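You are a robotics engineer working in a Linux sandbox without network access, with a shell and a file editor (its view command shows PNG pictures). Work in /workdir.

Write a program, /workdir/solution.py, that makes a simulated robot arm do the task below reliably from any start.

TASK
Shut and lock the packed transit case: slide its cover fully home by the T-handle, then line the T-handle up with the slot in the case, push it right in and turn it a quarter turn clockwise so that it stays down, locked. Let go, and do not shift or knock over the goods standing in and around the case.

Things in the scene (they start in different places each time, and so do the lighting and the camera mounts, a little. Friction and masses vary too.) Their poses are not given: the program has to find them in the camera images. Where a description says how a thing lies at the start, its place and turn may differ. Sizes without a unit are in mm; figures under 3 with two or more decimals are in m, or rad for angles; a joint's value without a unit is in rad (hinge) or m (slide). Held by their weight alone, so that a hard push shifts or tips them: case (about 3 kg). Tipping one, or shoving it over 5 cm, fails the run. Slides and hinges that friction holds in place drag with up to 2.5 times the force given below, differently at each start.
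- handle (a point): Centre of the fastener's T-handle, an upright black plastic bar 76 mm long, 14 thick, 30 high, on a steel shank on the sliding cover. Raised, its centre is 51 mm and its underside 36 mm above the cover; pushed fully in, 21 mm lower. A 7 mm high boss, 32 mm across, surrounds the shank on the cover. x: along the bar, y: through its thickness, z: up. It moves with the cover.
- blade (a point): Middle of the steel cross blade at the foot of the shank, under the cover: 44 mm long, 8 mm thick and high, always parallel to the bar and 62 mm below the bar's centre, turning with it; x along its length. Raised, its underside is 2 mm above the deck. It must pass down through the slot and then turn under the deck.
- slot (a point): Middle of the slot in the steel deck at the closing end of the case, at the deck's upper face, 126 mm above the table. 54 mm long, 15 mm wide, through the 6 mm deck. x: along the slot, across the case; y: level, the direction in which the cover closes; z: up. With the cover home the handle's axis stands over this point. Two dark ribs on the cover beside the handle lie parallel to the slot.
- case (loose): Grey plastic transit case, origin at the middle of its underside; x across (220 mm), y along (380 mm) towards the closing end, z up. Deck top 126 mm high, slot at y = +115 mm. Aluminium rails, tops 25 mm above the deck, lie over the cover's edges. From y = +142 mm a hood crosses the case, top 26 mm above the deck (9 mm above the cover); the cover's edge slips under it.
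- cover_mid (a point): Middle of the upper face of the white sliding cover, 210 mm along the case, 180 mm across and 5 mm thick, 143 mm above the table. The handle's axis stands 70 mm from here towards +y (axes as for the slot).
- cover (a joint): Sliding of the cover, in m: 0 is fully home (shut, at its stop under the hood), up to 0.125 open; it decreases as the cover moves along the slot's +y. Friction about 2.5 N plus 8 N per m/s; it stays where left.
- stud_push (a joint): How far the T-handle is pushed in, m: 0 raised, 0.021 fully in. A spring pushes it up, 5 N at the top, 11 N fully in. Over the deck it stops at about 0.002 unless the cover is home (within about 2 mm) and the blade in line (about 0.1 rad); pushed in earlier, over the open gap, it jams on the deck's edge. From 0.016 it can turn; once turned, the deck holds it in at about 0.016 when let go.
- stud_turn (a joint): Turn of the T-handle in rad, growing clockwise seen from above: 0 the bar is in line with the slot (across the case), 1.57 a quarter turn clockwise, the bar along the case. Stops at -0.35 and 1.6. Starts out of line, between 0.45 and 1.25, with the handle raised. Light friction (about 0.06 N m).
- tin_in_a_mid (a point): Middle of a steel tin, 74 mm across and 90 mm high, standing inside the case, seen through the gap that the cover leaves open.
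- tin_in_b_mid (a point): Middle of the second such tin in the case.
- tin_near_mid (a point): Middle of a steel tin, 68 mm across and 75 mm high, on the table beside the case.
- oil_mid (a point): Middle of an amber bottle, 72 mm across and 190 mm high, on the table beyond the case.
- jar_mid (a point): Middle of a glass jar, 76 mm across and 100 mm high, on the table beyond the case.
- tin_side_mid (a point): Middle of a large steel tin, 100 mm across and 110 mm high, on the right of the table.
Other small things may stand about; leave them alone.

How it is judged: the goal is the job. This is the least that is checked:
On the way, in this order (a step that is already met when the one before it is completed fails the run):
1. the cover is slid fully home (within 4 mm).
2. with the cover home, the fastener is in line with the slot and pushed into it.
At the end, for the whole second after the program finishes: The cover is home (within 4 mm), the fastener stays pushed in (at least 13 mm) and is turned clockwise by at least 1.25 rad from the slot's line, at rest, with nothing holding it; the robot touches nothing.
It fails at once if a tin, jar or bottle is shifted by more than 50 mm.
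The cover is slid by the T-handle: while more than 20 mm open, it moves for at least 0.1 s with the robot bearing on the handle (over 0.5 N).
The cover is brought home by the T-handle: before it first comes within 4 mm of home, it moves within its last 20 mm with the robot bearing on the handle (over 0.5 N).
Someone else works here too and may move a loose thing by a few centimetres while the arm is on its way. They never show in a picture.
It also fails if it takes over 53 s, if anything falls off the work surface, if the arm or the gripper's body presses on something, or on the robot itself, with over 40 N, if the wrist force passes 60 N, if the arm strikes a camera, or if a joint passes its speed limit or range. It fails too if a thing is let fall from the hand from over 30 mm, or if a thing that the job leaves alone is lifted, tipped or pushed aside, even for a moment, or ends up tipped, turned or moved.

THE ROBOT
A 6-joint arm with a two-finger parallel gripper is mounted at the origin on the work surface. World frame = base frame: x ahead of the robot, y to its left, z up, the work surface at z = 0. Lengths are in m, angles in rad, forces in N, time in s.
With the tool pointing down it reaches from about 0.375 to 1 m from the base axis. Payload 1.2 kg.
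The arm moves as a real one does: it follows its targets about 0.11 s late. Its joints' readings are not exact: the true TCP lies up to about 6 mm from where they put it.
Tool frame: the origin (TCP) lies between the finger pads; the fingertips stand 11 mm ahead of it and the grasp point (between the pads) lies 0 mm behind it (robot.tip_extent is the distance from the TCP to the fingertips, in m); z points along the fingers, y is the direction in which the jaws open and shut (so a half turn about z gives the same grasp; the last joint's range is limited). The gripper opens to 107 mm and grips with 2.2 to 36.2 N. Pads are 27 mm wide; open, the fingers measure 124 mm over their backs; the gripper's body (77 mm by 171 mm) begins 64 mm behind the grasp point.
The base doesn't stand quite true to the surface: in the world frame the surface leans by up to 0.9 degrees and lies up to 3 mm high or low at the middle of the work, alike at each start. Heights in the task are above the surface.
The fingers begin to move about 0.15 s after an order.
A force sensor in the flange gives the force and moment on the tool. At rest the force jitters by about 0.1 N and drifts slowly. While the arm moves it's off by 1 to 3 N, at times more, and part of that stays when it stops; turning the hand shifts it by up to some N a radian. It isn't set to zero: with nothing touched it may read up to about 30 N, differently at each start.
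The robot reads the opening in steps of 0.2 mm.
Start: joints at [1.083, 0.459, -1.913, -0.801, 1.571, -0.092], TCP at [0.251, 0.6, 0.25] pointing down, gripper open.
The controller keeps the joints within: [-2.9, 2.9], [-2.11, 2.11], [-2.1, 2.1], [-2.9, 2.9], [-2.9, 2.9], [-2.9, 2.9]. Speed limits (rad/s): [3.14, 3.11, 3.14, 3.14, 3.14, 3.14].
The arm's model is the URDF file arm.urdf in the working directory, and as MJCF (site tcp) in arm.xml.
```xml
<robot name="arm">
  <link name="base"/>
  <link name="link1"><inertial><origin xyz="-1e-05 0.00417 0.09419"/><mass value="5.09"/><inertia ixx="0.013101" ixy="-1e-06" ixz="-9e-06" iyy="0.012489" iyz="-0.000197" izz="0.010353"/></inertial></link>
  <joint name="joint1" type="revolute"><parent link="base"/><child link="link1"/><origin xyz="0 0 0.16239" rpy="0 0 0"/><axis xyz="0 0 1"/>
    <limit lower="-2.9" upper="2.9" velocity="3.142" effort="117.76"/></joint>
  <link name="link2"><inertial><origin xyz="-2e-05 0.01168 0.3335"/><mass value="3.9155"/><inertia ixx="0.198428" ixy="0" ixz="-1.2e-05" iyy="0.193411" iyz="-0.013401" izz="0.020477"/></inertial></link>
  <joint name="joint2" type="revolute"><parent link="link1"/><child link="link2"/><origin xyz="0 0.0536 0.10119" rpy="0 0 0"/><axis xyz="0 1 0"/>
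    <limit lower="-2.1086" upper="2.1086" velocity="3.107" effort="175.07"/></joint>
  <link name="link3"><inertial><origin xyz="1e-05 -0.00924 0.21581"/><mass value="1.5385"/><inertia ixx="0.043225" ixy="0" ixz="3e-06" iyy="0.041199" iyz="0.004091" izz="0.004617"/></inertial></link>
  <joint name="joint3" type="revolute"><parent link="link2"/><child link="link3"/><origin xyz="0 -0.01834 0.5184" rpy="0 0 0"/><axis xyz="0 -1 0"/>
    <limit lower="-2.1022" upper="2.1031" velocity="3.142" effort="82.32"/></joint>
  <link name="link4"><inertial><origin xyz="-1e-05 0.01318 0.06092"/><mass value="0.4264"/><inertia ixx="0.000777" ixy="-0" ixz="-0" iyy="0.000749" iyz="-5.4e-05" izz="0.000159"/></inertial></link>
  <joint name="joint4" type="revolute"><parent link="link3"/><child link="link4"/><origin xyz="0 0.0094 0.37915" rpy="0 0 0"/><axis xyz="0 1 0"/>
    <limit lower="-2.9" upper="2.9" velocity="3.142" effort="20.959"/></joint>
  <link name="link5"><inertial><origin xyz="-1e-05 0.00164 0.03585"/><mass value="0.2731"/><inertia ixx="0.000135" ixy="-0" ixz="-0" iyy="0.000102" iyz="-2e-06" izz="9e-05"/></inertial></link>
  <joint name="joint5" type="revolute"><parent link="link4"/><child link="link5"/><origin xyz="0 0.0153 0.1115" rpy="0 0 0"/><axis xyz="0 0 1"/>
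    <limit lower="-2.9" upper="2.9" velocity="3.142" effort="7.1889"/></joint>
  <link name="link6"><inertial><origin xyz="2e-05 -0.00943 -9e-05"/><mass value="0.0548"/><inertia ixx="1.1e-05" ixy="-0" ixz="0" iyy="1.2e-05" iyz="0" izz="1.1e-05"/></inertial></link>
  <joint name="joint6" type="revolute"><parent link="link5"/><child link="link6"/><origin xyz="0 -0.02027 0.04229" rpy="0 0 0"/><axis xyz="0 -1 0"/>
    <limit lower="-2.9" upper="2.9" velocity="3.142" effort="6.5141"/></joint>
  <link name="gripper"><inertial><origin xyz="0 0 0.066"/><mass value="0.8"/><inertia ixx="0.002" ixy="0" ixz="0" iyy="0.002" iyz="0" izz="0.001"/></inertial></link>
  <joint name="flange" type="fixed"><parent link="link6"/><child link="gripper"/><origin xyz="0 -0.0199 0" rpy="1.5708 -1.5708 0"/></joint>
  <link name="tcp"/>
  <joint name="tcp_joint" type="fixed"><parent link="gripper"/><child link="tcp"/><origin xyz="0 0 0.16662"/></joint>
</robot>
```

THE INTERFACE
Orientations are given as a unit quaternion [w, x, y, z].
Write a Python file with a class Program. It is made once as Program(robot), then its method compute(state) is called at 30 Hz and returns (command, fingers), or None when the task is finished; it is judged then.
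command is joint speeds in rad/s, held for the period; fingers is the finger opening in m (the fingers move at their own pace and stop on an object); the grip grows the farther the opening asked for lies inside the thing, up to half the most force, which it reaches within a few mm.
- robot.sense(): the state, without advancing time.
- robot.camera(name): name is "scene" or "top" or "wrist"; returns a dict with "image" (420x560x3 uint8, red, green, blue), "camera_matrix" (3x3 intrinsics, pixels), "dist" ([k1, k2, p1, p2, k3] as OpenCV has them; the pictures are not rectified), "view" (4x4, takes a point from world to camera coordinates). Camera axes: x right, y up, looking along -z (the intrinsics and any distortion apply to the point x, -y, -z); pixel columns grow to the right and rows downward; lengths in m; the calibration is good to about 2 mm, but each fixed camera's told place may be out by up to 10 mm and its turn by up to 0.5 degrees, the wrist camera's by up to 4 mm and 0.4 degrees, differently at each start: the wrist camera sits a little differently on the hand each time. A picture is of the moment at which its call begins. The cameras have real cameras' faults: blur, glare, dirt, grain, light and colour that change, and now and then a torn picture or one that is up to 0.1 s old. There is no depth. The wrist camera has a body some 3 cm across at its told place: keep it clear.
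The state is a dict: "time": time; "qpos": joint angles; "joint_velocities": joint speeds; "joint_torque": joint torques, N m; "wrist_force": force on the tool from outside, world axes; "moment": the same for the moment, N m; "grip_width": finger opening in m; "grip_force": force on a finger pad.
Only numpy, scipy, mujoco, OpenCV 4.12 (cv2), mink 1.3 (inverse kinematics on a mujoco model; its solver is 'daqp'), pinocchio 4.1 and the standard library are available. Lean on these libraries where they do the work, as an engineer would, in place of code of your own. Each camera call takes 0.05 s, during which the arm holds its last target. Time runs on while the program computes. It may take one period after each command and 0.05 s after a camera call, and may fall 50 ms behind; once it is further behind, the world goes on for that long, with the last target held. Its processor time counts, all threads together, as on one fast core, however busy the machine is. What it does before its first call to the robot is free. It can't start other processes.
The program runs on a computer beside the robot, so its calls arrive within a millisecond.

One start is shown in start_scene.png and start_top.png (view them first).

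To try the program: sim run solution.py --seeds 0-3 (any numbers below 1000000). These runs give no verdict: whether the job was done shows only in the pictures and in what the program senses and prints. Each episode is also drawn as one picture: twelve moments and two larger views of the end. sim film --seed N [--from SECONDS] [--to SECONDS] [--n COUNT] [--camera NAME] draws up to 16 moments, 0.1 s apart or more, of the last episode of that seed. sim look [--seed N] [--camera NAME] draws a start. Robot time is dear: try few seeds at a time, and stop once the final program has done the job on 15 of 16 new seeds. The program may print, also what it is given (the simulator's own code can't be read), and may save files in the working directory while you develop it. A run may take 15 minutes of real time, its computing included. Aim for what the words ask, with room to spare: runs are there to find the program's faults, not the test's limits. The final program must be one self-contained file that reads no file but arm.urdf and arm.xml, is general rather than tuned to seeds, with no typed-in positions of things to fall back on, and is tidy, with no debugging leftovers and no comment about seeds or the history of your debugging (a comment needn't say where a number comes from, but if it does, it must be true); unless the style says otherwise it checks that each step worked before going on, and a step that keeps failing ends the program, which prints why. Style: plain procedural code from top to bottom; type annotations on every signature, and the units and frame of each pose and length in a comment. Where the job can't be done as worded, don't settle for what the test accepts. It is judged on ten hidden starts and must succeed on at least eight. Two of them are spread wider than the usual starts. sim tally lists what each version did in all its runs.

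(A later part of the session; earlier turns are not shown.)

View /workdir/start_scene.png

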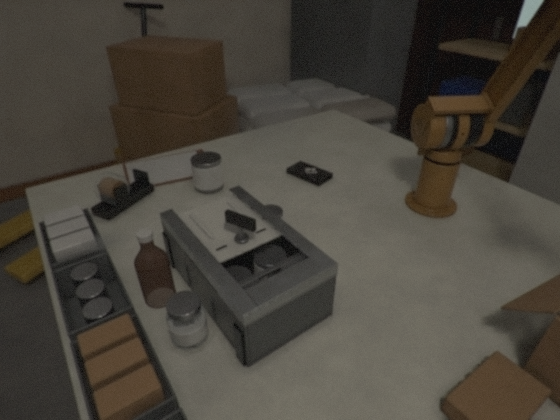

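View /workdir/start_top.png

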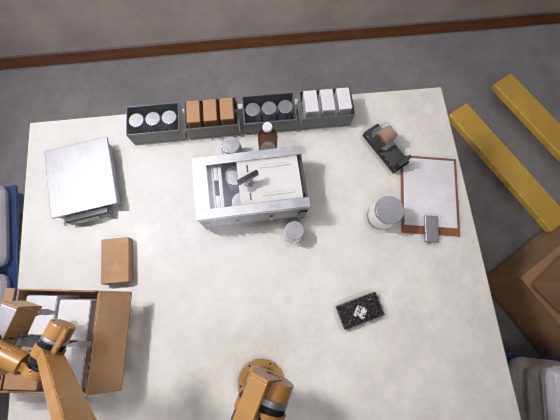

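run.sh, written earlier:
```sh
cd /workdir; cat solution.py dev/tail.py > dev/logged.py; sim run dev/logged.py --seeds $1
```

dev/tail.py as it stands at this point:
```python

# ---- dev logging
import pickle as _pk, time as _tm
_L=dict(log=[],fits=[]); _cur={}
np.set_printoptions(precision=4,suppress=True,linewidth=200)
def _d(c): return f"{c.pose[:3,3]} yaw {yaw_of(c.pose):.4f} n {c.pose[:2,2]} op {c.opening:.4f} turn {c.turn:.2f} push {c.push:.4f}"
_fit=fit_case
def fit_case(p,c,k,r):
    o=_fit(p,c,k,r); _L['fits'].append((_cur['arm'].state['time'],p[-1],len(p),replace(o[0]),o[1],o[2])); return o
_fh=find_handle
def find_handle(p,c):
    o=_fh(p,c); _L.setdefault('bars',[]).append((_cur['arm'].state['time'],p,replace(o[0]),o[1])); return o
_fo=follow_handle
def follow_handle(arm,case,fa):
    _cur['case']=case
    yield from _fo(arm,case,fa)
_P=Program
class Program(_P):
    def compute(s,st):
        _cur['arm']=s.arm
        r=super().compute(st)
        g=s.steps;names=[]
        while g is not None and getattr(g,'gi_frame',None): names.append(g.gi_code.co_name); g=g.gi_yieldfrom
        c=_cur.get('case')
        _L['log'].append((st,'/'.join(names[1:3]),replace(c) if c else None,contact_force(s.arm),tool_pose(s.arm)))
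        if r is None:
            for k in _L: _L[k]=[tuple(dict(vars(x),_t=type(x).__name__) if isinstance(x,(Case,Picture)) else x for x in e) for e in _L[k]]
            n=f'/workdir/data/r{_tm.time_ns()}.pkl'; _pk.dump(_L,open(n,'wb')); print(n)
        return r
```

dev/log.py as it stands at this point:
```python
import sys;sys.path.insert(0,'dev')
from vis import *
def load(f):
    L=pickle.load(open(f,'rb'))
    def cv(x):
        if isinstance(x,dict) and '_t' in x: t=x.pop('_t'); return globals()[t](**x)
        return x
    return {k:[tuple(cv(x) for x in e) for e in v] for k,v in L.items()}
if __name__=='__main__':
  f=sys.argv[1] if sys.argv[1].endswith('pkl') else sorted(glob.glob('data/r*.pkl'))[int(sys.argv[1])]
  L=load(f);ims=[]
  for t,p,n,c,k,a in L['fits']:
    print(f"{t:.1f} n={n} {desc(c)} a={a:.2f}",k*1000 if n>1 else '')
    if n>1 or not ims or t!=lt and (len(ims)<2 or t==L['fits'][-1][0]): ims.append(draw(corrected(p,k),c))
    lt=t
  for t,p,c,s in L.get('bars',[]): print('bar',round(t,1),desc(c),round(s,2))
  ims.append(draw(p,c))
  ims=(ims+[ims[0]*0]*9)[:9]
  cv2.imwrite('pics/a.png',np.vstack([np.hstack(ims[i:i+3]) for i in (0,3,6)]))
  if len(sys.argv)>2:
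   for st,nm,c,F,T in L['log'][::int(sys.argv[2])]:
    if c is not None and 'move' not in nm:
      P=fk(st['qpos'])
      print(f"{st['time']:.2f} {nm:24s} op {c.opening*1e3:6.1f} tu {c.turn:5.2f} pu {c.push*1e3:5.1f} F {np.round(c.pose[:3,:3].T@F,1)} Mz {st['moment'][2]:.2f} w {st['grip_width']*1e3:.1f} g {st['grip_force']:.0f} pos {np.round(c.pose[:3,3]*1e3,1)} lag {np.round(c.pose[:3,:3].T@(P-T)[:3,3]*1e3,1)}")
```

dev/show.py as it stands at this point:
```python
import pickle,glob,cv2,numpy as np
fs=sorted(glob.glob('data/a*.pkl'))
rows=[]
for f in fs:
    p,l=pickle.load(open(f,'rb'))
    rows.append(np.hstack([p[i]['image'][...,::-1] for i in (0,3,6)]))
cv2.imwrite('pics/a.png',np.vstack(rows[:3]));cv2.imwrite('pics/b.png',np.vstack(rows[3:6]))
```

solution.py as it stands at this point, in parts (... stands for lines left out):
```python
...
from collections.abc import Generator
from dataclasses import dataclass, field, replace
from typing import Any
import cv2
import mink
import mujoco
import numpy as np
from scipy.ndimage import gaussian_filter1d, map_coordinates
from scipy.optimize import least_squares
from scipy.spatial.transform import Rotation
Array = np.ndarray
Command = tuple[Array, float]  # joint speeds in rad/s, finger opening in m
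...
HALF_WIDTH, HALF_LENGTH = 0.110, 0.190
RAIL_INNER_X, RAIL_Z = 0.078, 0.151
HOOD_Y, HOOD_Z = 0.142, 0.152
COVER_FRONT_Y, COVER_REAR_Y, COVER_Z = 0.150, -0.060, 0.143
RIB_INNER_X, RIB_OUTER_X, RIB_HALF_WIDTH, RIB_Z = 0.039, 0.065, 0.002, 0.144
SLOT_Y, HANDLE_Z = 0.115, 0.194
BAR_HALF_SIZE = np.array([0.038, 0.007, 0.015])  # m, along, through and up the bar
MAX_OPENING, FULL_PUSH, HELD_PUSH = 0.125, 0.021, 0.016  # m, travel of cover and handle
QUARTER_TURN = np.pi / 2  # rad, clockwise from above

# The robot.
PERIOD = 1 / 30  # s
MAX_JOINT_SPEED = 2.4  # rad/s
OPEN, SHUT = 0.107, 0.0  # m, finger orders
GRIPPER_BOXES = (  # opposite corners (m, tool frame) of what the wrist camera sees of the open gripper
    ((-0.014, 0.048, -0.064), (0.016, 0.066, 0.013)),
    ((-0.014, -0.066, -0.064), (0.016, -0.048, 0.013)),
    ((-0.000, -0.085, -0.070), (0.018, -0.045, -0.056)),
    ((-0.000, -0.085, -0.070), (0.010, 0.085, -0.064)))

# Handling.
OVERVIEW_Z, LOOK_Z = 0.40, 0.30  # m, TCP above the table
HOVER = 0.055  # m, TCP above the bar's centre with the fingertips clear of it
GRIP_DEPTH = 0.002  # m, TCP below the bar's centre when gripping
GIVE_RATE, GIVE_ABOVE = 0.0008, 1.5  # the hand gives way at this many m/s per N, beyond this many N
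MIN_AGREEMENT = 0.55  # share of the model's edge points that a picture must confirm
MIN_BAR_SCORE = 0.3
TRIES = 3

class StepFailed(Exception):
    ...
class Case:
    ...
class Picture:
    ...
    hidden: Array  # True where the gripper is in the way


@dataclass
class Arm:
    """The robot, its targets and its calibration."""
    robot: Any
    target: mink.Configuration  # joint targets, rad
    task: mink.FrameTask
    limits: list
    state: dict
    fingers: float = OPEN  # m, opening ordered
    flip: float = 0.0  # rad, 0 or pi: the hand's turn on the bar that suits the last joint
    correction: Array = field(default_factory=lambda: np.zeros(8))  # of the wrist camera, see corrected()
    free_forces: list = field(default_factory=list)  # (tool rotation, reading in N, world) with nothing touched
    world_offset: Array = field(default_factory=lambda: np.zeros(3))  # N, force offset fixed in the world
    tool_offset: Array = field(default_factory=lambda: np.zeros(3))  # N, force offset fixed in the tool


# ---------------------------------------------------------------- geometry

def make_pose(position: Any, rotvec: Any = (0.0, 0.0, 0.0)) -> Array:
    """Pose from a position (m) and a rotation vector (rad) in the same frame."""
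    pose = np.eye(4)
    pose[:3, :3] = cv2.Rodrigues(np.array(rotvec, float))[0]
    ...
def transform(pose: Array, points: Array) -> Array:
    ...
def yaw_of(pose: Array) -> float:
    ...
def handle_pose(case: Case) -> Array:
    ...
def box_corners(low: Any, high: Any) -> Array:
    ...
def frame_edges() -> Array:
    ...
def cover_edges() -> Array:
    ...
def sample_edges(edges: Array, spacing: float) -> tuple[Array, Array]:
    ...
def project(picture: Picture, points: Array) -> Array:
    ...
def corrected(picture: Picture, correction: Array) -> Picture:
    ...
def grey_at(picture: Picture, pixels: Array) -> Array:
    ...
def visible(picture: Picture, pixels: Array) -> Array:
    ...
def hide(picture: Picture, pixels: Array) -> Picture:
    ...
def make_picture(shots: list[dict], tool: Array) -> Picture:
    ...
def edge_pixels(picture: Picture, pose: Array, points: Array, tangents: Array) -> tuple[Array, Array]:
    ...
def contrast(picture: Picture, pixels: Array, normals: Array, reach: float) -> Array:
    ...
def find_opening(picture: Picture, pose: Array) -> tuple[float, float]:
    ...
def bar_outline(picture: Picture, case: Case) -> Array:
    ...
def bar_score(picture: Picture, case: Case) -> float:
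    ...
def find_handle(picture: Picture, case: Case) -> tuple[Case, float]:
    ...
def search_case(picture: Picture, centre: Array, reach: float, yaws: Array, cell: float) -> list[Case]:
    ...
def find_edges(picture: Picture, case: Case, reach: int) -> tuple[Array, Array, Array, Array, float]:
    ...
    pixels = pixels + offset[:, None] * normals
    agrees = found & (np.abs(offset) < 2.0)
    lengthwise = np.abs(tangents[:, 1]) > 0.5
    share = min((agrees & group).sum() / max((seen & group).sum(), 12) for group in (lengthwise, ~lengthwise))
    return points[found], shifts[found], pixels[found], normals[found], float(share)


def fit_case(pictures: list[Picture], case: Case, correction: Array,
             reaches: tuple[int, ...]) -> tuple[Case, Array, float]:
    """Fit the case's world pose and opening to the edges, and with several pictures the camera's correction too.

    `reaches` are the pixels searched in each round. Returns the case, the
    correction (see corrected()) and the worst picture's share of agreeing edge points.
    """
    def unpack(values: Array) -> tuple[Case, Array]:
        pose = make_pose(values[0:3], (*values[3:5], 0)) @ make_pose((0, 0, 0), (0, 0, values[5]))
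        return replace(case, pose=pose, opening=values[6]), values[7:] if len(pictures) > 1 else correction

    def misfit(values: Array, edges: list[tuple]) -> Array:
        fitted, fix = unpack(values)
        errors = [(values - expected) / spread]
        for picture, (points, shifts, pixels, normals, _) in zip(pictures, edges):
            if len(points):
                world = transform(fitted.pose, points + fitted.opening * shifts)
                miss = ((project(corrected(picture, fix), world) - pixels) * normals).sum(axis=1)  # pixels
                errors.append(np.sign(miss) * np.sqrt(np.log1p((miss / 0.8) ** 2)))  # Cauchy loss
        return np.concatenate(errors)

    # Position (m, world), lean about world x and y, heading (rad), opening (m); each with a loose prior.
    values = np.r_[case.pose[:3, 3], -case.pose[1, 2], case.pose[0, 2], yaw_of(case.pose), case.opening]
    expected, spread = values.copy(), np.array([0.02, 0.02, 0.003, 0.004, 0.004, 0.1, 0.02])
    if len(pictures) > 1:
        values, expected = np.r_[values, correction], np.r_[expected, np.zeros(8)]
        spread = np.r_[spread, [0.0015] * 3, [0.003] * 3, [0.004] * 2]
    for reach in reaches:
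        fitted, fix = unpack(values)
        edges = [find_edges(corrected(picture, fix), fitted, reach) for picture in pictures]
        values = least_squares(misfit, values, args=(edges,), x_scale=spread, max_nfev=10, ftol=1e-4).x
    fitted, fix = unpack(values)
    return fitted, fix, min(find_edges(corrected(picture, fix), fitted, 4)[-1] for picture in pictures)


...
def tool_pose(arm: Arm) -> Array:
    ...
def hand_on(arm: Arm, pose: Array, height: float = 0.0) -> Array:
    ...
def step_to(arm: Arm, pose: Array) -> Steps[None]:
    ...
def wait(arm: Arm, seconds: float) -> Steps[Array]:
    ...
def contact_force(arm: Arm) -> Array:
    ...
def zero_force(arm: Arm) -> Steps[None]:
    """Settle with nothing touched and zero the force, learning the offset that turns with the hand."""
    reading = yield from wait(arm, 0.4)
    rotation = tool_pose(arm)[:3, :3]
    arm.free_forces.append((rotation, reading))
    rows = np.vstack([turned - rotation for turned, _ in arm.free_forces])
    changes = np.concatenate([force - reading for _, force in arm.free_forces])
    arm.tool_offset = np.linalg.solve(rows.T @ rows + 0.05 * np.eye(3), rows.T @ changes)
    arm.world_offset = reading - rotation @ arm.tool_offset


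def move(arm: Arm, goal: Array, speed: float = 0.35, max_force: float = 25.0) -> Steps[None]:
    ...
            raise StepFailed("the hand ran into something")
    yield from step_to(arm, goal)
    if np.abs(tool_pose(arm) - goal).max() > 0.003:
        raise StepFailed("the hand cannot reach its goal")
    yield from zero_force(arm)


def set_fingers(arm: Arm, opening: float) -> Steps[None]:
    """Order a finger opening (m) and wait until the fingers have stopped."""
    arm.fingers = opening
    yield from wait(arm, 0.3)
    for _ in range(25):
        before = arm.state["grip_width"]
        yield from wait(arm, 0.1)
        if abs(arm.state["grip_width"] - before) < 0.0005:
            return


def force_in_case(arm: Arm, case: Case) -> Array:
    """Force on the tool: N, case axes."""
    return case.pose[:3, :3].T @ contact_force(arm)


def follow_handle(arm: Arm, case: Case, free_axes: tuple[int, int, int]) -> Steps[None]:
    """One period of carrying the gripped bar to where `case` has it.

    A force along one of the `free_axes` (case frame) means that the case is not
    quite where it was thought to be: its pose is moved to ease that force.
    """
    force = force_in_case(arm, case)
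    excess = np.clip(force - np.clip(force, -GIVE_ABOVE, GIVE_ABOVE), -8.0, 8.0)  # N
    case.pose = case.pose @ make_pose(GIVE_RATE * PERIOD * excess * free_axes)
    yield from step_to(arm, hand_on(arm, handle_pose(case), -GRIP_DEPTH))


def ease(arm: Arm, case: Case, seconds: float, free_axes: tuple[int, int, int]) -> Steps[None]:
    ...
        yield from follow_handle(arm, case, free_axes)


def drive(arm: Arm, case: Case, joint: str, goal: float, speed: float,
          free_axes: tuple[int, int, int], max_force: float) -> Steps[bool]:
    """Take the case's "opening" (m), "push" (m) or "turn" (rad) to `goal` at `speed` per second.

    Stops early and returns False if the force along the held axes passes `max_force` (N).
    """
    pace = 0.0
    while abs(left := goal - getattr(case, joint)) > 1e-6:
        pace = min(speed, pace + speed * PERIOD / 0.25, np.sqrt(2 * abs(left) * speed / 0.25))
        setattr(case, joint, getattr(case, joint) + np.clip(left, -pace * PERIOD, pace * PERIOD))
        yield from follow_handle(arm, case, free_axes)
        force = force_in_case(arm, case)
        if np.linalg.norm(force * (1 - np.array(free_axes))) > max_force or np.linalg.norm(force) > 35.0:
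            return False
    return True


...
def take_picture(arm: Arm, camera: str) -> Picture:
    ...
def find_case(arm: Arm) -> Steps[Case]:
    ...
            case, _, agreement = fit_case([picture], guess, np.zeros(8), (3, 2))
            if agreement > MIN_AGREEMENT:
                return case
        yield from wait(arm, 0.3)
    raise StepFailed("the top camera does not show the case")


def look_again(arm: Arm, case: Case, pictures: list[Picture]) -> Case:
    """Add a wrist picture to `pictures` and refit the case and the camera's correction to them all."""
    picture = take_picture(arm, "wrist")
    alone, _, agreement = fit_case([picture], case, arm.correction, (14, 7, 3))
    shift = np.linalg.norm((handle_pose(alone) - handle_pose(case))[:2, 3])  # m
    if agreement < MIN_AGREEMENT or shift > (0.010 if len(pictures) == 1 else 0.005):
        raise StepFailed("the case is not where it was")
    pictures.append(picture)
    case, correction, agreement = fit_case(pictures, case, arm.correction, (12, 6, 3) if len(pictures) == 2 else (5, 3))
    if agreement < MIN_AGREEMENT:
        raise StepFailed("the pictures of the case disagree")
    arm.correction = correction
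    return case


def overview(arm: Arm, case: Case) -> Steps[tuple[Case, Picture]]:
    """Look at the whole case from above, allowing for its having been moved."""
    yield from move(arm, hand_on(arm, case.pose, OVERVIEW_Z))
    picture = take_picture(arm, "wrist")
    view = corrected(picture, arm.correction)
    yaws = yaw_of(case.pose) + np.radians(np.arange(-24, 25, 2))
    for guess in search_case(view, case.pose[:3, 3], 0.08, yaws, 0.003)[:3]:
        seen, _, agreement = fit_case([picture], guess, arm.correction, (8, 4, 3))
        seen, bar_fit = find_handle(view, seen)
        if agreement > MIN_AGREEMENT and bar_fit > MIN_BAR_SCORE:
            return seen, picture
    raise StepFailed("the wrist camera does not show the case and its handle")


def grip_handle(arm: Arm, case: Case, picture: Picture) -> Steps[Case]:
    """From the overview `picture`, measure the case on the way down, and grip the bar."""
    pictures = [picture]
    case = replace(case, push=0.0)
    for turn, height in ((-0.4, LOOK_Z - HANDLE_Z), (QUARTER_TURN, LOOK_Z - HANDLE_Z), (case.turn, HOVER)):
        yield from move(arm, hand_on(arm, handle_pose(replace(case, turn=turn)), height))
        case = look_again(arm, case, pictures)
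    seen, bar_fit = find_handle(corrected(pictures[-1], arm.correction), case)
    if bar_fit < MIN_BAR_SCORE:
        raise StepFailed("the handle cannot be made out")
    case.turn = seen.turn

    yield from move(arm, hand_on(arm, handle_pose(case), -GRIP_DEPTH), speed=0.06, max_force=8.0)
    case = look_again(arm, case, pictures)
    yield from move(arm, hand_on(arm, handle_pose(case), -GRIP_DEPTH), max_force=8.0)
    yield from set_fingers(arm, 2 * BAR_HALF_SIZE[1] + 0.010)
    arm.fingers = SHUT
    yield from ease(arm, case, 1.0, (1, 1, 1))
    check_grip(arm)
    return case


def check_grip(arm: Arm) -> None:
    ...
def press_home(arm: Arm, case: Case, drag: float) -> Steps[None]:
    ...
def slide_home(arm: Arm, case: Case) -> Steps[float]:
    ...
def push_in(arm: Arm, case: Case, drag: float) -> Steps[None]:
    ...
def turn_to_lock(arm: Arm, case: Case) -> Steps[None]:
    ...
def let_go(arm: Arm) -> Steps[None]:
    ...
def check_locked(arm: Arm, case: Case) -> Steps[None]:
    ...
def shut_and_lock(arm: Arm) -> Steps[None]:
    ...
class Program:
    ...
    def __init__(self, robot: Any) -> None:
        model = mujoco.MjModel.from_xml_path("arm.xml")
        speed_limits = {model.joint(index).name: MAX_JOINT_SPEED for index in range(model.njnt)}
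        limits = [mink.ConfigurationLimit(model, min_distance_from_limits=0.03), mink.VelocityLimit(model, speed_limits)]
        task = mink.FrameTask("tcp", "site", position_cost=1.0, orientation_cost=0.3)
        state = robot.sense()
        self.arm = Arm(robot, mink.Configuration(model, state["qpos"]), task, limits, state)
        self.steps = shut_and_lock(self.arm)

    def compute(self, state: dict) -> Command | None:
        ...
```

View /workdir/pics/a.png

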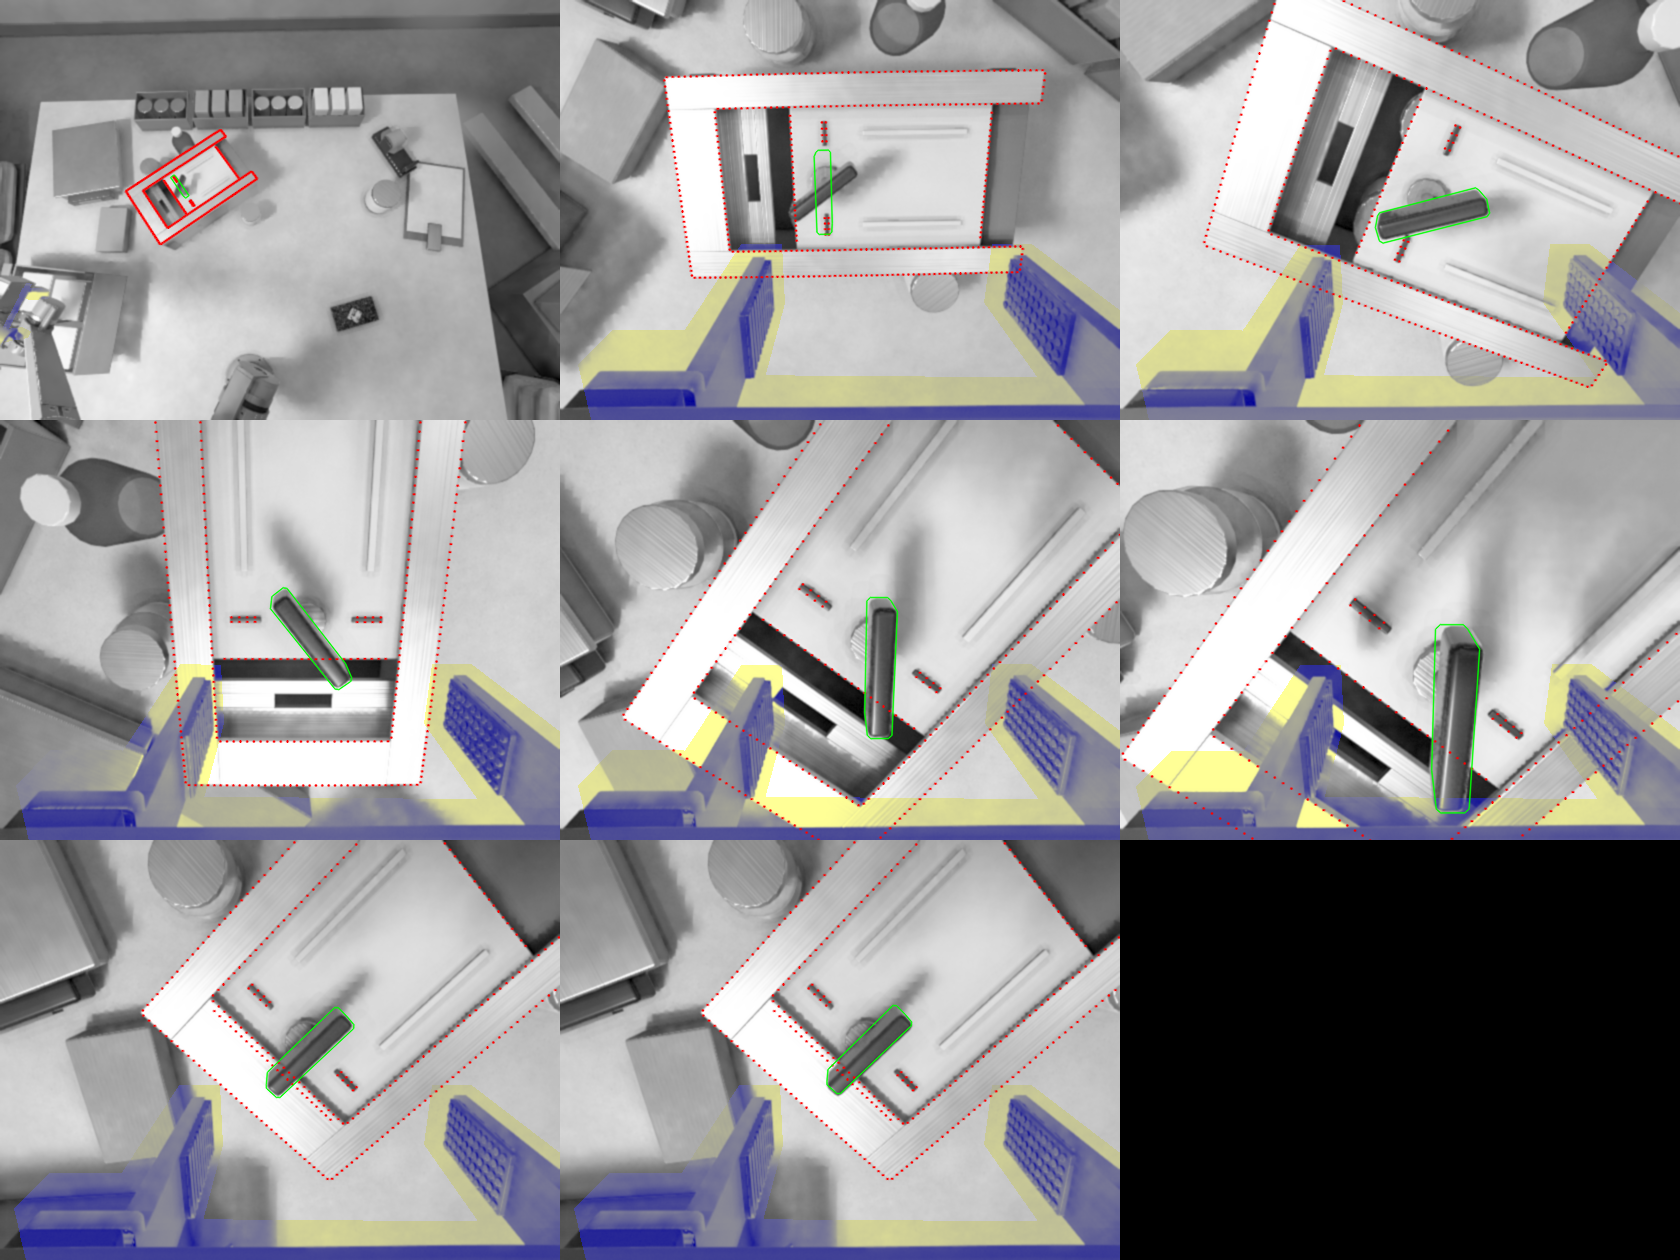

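```bash
cd /workdir; python - <<'E'
s=open('solution.py').read()
def rep(a,b):
    global s
    assert s.count(a)==1,a
    s=s.replace(a,b)
def between(a,b,new):
    global s
    i=s.index(a);j=s.index(b,i);s=s[:i]+new+s[j:]
rep('''    target: mink.Configuration  # joint targets, rad
''','''    target: mink.Configuration  # joint targets, rad
    actual: mink.Configuration  # joint readings, rad
''')
rep('''force offset fixed in the tool
''','''force offset fixed in the tool
    twist_offset: float = 0.0  # N m, offset of the moment about the world's z
''')
rep('''TRIES = 3
''','''MAX_FORCE, MAX_TWIST = 30.0, 0.6  # N and N m on the gripped bar
TRIES = 4
LAST_START = 29.0  # s, after which there is no time for another attempt
''')
rep('''    arm.world_offset = reading - rotation @ arm.tool_offset
''','''    arm.world_offset = reading - rotation @ arm.tool_offset
    arm.twist_offset = arm.state["moment"][2]
''')
rep('''def fit_case(pictures: list[Picture], case: Case, correction: Array,
             reaches: tuple[int, ...]) -> tuple[Case, Array, float]:''','''def fit_case(pictures: list[Picture], case: Case, correction: Array, reaches: tuple[int, ...],
             flat: bool = False) -> tuple[Case, Array, float]:''')
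rep('''    `reaches` are the pixels searched in each round. Returns the case, the
    correction (see corrected()) and the worst picture's share of agreeing edge points.''','''    `reaches` are the pixels searched in each round; `flat` keeps the height and the lean. Returns
    the case, the correction (see corrected()) and the worst picture's share of agreeing edge points.''')
rep('''    if len(pictures) > 1:
        values, expected''','''    if flat:
        spread[2:5] /= 50
    if len(pictures) > 1:
        values, expected''')
between('def set_fingers','def force_in_case','')
rep('''def follow_handle''','''def hand_in_case(arm: Arm, case: Case) -> Array:
    """The TCP's place by the joint readings (m, case frame); under load the arm yields by a few mm."""
    arm.actual.update(arm.state["qpos"])
    return transform(np.linalg.inv(case.pose), arm.actual.get_transform_frame_to_world("tcp", "site").translation())


def follow_handle''')
rep('''    Stops early and returns False if the force along the held axes passes `max_force` (N).''','''    Stops early and returns False if the force along the axes that are not free passes `max_force` (N).''')
rep('''        if np.linalg.norm(force * (1 - np.array(free_axes))) > max_force or np.linalg.norm(force) > 35.0:
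''','''        if np.linalg.norm(force) > MAX_FORCE or abs(arm.state["moment"][2] - arm.twist_offset) > MAX_TWIST:
            raise StepFailed(f"the handle resists its {joint}")
        if np.linalg.norm(force * (1 - np.array(free_axes))) > max_force:
''')
rep('''free_axes: tuple[int, int, int], max_force: float) -> Steps[bool]''','''free_axes: tuple[int, int, int], max_force: float = MAX_FORCE) -> Steps[bool]''')
between('def look_again','def overview','''def check_unmoved(arm: Arm, case: Case, picture: Picture, tolerance: float) -> None:
    """Make sure that a wrist picture shows the handle within `tolerance` (m) of where `case` has it."""
    seen, _, agreement = fit_case([picture], case, arm.correction, (14, 7, 4), flat=True)
    if agreement < MIN_AGREEMENT or np.linalg.norm((handle_pose(seen) - handle_pose(case))[:2, 3]) > tolerance:
        raise StepFailed("the case is not where it was")


''')
between('def grip_handle','class Program','''def measure(arm: Arm, case: Case, picture: Picture) -> Steps[Case]:
    """Add views from three hand poses to the overview `picture`, ending above the bar.

    Turning the hand between the views tells the camera's mounting error from the case's place.
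    """
    pictures = [picture]
    case = replace(case, push=0.0)
    for turn, height in ((-0.4, LOOK), (QUARTER_TURN, LOOK), (case.turn, HOVER)):
        yield from move(arm, hand_on(arm, handle_pose(replace(case, turn=turn)), height))
        pictures.append(take_picture(arm, "wrist"))
        check_unmoved(arm, case, pictures[-1], 0.012)
        case, correction, agreement = fit_case(pictures, case, arm.correction, (12, 6, 3))
        if agreement < MIN_AGREEMENT:
            raise StepFailed("the pictures of the case disagree")
        arm.correction = correction
    seen, bar_fit = find_handle(corrected(pictures[-1], arm.correction), case)
    if bar_fit < MIN_BAR_SCORE:
        raise StepFailed("the handle cannot be made out")
    held_down = seen.opening < 0.003 and seen.push > HELD_PUSH / 2
    return replace(seen, push=HELD_PUSH if held_down else 0.0)


def check_grip(arm: Arm) -> None:
    """Make sure that the bar lies flat between the pads."""
    if abs(arm.state["grip_width"] - 2 * BAR_HALF_SIZE[1]) > 0.004 or arm.state["grip_force"] < 2.0:
        raise StepFailed(f"the bar is not in the grip (opening {arm.state['grip_width'] * 1000:.1f} mm)")


def grip_handle(arm: Arm, case: Case) -> Steps[None]:
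    """Come down around the bar, see that it is still there, and grip it."""
    yield from move(arm, hand_on(arm, handle_pose(case), -GRIP_DEPTH), speed=0.07, max_force=8.0)
    check_unmoved(arm, case, take_picture(arm, "wrist"), 0.005)
    arm.fingers = SHUT
    yield from ease(arm, case, 1.1, (1, 1, 1))
    check_grip(arm)


def press_home(arm: Arm, case: Case, drag: float) -> Steps[None]:
    """Creep on until the cover's stop adds to the sliding `drag` (N), then ease off."""
    yield from drive(arm, case, "opening", -0.008, 0.006, (1, 0, 1), drag + 3.0)
    short = SLOT_Y - hand_in_case(arm, case)[1]  # m
    if short > 0.004:
        raise StepFailed(f"the cover stops {short * 1000:.0f} mm from home")
    case.pose, case.opening = case.pose @ make_pose((0, -case.opening, 0)), 0.0
    yield from ease(arm, case, 0.4, (1, 1, 1))


def slide_home(arm: Arm, case: Case) -> Steps[float]:
    """Slide the cover to its stop. Returns its drag, N."""
    drag = MAX_DRAG
    if case.opening > 0.008:
        for goal, speed in ((0.006, 0.05), (0.003, 0.01)):
            if not (yield from drive(arm, case, "opening", goal, speed, (1, 0, 1), 15.0)):
                raise StepFailed(f"the cover sticks {case.opening * 1000:.0f} mm from home")
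        drag = float(np.clip(-force_in_case(arm, case)[1], MIN_DRAG, MAX_DRAG + 2.0))
    yield from press_home(arm, case, drag)
    check_grip(arm)
    return drag


def enter_slot(arm: Arm, case: Case, drag: float) -> Steps[None]:
    """Line the bar up with the slot and push the blade into it. `drag` is the cover's, N."""
    for turn in (0.0, 0.07, -0.07):
        yield from drive(arm, case, "turn", turn, 0.8, (1, 1, 1))
        yield from press_home(arm, case, drag)
        if (yield from drive(arm, case, "push", HELD_PUSH, 0.015, (1, 1, 0), 16.0)):
            return
        yield from drive(arm, case, "push", 0.0, 0.015, (1, 1, 0))
    raise StepFailed("the blade does not enter the slot")


def push_right_in(arm: Arm, case: Case) -> Steps[None]:
    """Push on until the handle's stop adds to the spring's force, then take that load off."""
    spring = max(force_in_case(arm, case)[2], 8.0)  # N
    yield from drive(arm, case, "push", FULL_PUSH + 0.008, 0.007, (1, 1, 0), spring + 5.5)
    depth = HANDLE_Z - GRIP_DEPTH - hand_in_case(arm, case)[2]  # m
    if depth < HELD_PUSH + 0.001:
        raise StepFailed(f"the handle goes in by only {depth * 1000:.0f} mm")
    yield from drive(arm, case, "push", case.push - 0.0015, 0.008, (1, 1, 0))


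def turn_to_lock(arm: Arm, case: Case) -> Steps[None]:
    """Turn the pushed-in handle a quarter turn and let it rise until the deck takes the spring's force."""
    yield from drive(arm, case, "turn", QUARTER_TURN, 0.8, (1, 1, 0))
    yield from ease(arm, case, 0.2, (1, 1, 0))
    check_grip(arm)
    while force_in_case(arm, case)[2] > 4.0:
        case.push -= 0.007 * PERIOD
        if case.push < HELD_PUSH - 0.006:
            raise StepFailed("the deck does not hold the handle down")
        yield from follow_handle(arm, case, (1, 1, 0))


def let_go(arm: Arm) -> Steps[None]:
    """Open the fingers and, if the hand is low, lift it clear of the handle."""
    arm.fingers = OPEN
    if arm.state["grip_width"] < OPEN - 0.005:
        yield from wait(arm, 0.5)
    rise = HANDLE_Z + HOVER - tool_pose(arm)[2, 3]  # m
    if rise > 0.005:
        yield from zero_force(arm)
        yield from move(arm, make_pose((0, 0, rise)) @ tool_pose(arm), speed=0.12)


def check_locked(arm: Arm, case: Case) -> Steps[None]:
    """See that the cover is home and the handle down and turned."""
    # From the side of the bar its height shows best.
    yield from move(arm, hand_on(arm, handle_pose(replace(case, push=0.0, turn=0.4)), HOVER))
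    picture = take_picture(arm, "wrist")
    seen, _, agreement = fit_case([picture], case, arm.correction, (14, 7, 4), flat=True)
    seen, bar_fit = find_handle(corrected(picture, arm.correction), seen)
    report = f"cover {seen.opening * 1000:.1f} mm open, handle {seen.push * 1000:.0f} mm in, turned {seen.turn:.2f} rad"
    if agreement < MIN_AGREEMENT or bar_fit < MIN_BAR_SCORE:
        raise StepFailed("the shut case cannot be made out")
    if seen.opening > 0.003 or seen.push < HELD_PUSH / 2 or seen.turn < QUARTER_TURN - 0.2:
        raise StepFailed(f"not locked: {report}")
    print(f"Shut and locked: {report}.")


def shut_and_lock(arm: Arm) -> Steps[None]:
    """The whole job. A failed attempt lets go and starts again from a fresh look."""
    yield from zero_force(arm)
    case = yield from find_case(arm)
    last_joint = (np.arctan2(case.pose[1, 3], case.pose[0, 3]) - yaw_of(case.pose) + np.pi) % (2 * np.pi) - np.pi
    arm.flip = 0.0 if -2.1 < last_joint < 1.1 else np.pi
    yield from move(arm, make_pose((0, 0, OVERVIEW_Z - tool_pose(arm)[2, 3])) @ tool_pose(arm))
    for _ in range(TRIES):
        try:
            case, picture = yield from overview(arm, case)
            case = yield from measure(arm, case, picture)
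            yield from grip_handle(arm, case)
            if case.push == 0.0:
                drag = yield from slide_home(arm, case)
                yield from enter_slot(arm, case, drag)
            yield from push_right_in(arm, case)
            yield from turn_to_lock(arm, case)
            yield from let_go(arm)
            yield from check_locked(arm, case)
            return
        except StepFailed as failure:
            print(f"Attempt failed at {arm.state['time']:.1f} s: {failure}.")
            yield from let_go(arm)
        if arm.state["time"] > LAST_START:
            raise StepFailed("no time is left for another attempt")
    raise StepFailed(f"no success in {TRIES} attempts")


''')
rep('''OVERVIEW_Z, LOOK_Z = 0.40, 0.30  # m, TCP above the table
HOVER = 0.055  # m, TCP above the bar's centre with the fingertips clear of it''','''OVERVIEW_Z = 0.40  # m, TCP above the table
LOOK, HOVER = 0.105, 0.055  # m, TCP above the raised bar's centre, the fingertips clear of it''')
rep('''QUARTER_TURN = np''','''MIN_DRAG, MAX_DRAG = 2.5, 6.25  # N, the cover's sliding friction
QUARTER_TURN = np''')
rep('''        self.arm = Arm(robot, mink.Configuration(model, state["qpos"]), task, limits, state)''','''        self.arm = Arm(robot, mink.Configuration(model, state["qpos"]), mink.Configuration(model), task, limits, state)''')
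open('solution.py','w').write(s)
t=open('dev/tail.py').read()
t=t.replace("def fit_case(p,c,k,r):","def fit_case(p,c,k,r,flat=False):").replace("_fit(p,c,k,r)","_fit(p,c,k,r,flat)")
open('dev/tail.py','w').write(t)
E
cat > dev/summ.py <<'E'
import sys;sys.path.insert(0,'dev')
from log import *
crops=[]
for f in sorted(glob.glob('data/r*.pkl'))[-int(sys.argv[1]):]:
    L=load(f);F=L['fits'];print(f[-12:],'agree',' '.join(f'{x[5]:.2f}' for x in F),'| bars',' '.join(f'({c.turn:.2f},{c.push*1e3:.0f},{s:.2f})' for t,p,c,s in L['bars']))
    m_=[x for x in F if x[2]>1][-1];c=m_[3]
    print('   ',desc(c),np.round(m_[4]*1e3,1))
    print('    top err',np.round((F[0][3].pose-c.pose)[:2,3]*1e3,1),'grasp chk',np.round((handle_pose(F[-2][3])-handle_pose(c))[:2,3]*1e3,1),'end shift',np.round((F[-1][3].pose-c.pose)[:2,3]*1e3,1),round(yaw_of(F[-1][3].pose)-yaw_of(c.pose),4))
    import itertools
    out=[]
    for nm,g in itertools.groupby(L['log'],key=lambda e:e[1]):
        g=list(g)
        if g[0][2] is None or 'move' in nm or 'let_go' in nm or not nm: continue
        Fs=np.array([e[2].pose[:3,:3].T@e[3] for e in g]);e=g[-1];h=transform(np.linalg.inv(c.pose),fk(e[0]['qpos'])[:3,3])-[0,SLOT_Y,HANDLE_Z-GRIP_DEPTH]
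        print(f"      {e[0]['time']:5.1f} {nm:28s} peak {np.round(np.abs(Fs).max(0),1)} end {np.round(Fs[-1],1)} hand {np.round(h*1e3,1)} op {e[2].opening*1e3:.1f} pu {e[2].push*1e3:.1f} w {e[0]['grip_width']*1e3:.1f}") if len(sys.argv)>2 else 0
    row=[]
    for t,p,c,s in L['bars'][-3:]:
        im=draw(p,c);u=project(p,handle_pose(c)[:3,3][None])[0]
        row.append(cv2.resize(cv2.getRectSubPix(im,(200,200),tuple(map(float,u))),None,fx=1.5,fy=1.5,interpolation=cv2.INTER_CUBIC))
    crops.append(np.hstack((row*3)[:3]))
if len(crops)%2:crops.append(crops[0]*0)
cv2.imwrite('pics/a.png',np.vstack([np.hstack(crops[i:i+2]) for i in range(0,len(crops),2)]))
E
bash dev/run.sh 1-4; python dev/summ.py 4 v
```

View /workdir/pics/a.png

```text
seed 1: ran (11.79 s, 1.07 s of it while the program computed)
  peaks (forces smoothed over 0.04 s; joint_speed as a share of its limit): {'wrist_N': 2.23, 'joint_speed': 0.36}
  printed:
    Attempt failed at 5.2 s: the hand cannot reach its goal.
    Attempt failed at 7.0 s: the hand cannot reach its goal.
    Attempt failed at 8.8 s: the hand cannot reach its goal.
    Attempt failed at 10.5 s: the hand cannot reach its goal.
    Giving up: no success in 4 attempts.
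    /workdir/data/r1799223312582108534.pkl
seed 2: ran (30.72 s, 1.3 s of it while the program computed)
  peaks (forces smoothed over 0.04 s; joint_speed as a share of its limit): {'wrist_N': 17.67, 'joint_speed': 0.64}
  printed:
    Shut and locked: cover 0.1 mm open, handle 18 mm in, turned 1.57 rad.
    /workdir/data/r1799223331416379434.pkl
seed 3: ran (26.36 s, 1.77 s of it while the program computed)
  peaks (forces smoothed over 0.04 s; joint_speed as a share of its limit): {'wrist_N': 2.23, 'joint_speed': 0.68}
  printed:
    Attempt failed at 9.1 s: the hand cannot reach its goal.
    Attempt failed at 14.5 s: the hand cannot reach its goal.
    Attempt failed at 19.8 s: the hand cannot reach its goal.
    Attempt failed at 25.1 s: the hand cannot reach its goal.
    Giving up: no success in 4 attempts.
    /workdir/data/r1799223336070367323.pkl
seed 4: ran (29.88 s, 1.03 s of it while the program computed)
  peaks (forces smoothed over 0.04 s; joint_speed as a share of its limit): {'wrist_N': 17.76, 'joint_speed': 0.65}
  printed:
    Shut and locked: cover -0.5 mm open, handle 16 mm in, turned 1.56 rad.
    /workdir/data/r1799223332503259589.pkl
seed 1 drawn, picture: /workdir/pics/film_12_1.png
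seed 2 drawn, picture: /workdir/pics/film_12_2.png
seed 3 drawn, picture: /workdir/pics/film_12_3.png
seed 4 drawn, picture: /workdir/pics/film_12_4.png
4 run
82108534.pkl agree 0.95 0.98 0.98 0.98 0.98 | bars (0.79,4,0.92) (0.79,7,0.88) (0.79,7,0.89) (0.80,6,0.88)
Traceback (most recent call last):
  File "/workdir/dev/summ.py", line 6, in <module>
    m_=[x for x in F if x[2]>1][-1];c=m_[3]
       ~~~~~~~~~~~~~~~~~~~~~~~~^^^^
IndexError: list index out of range
```

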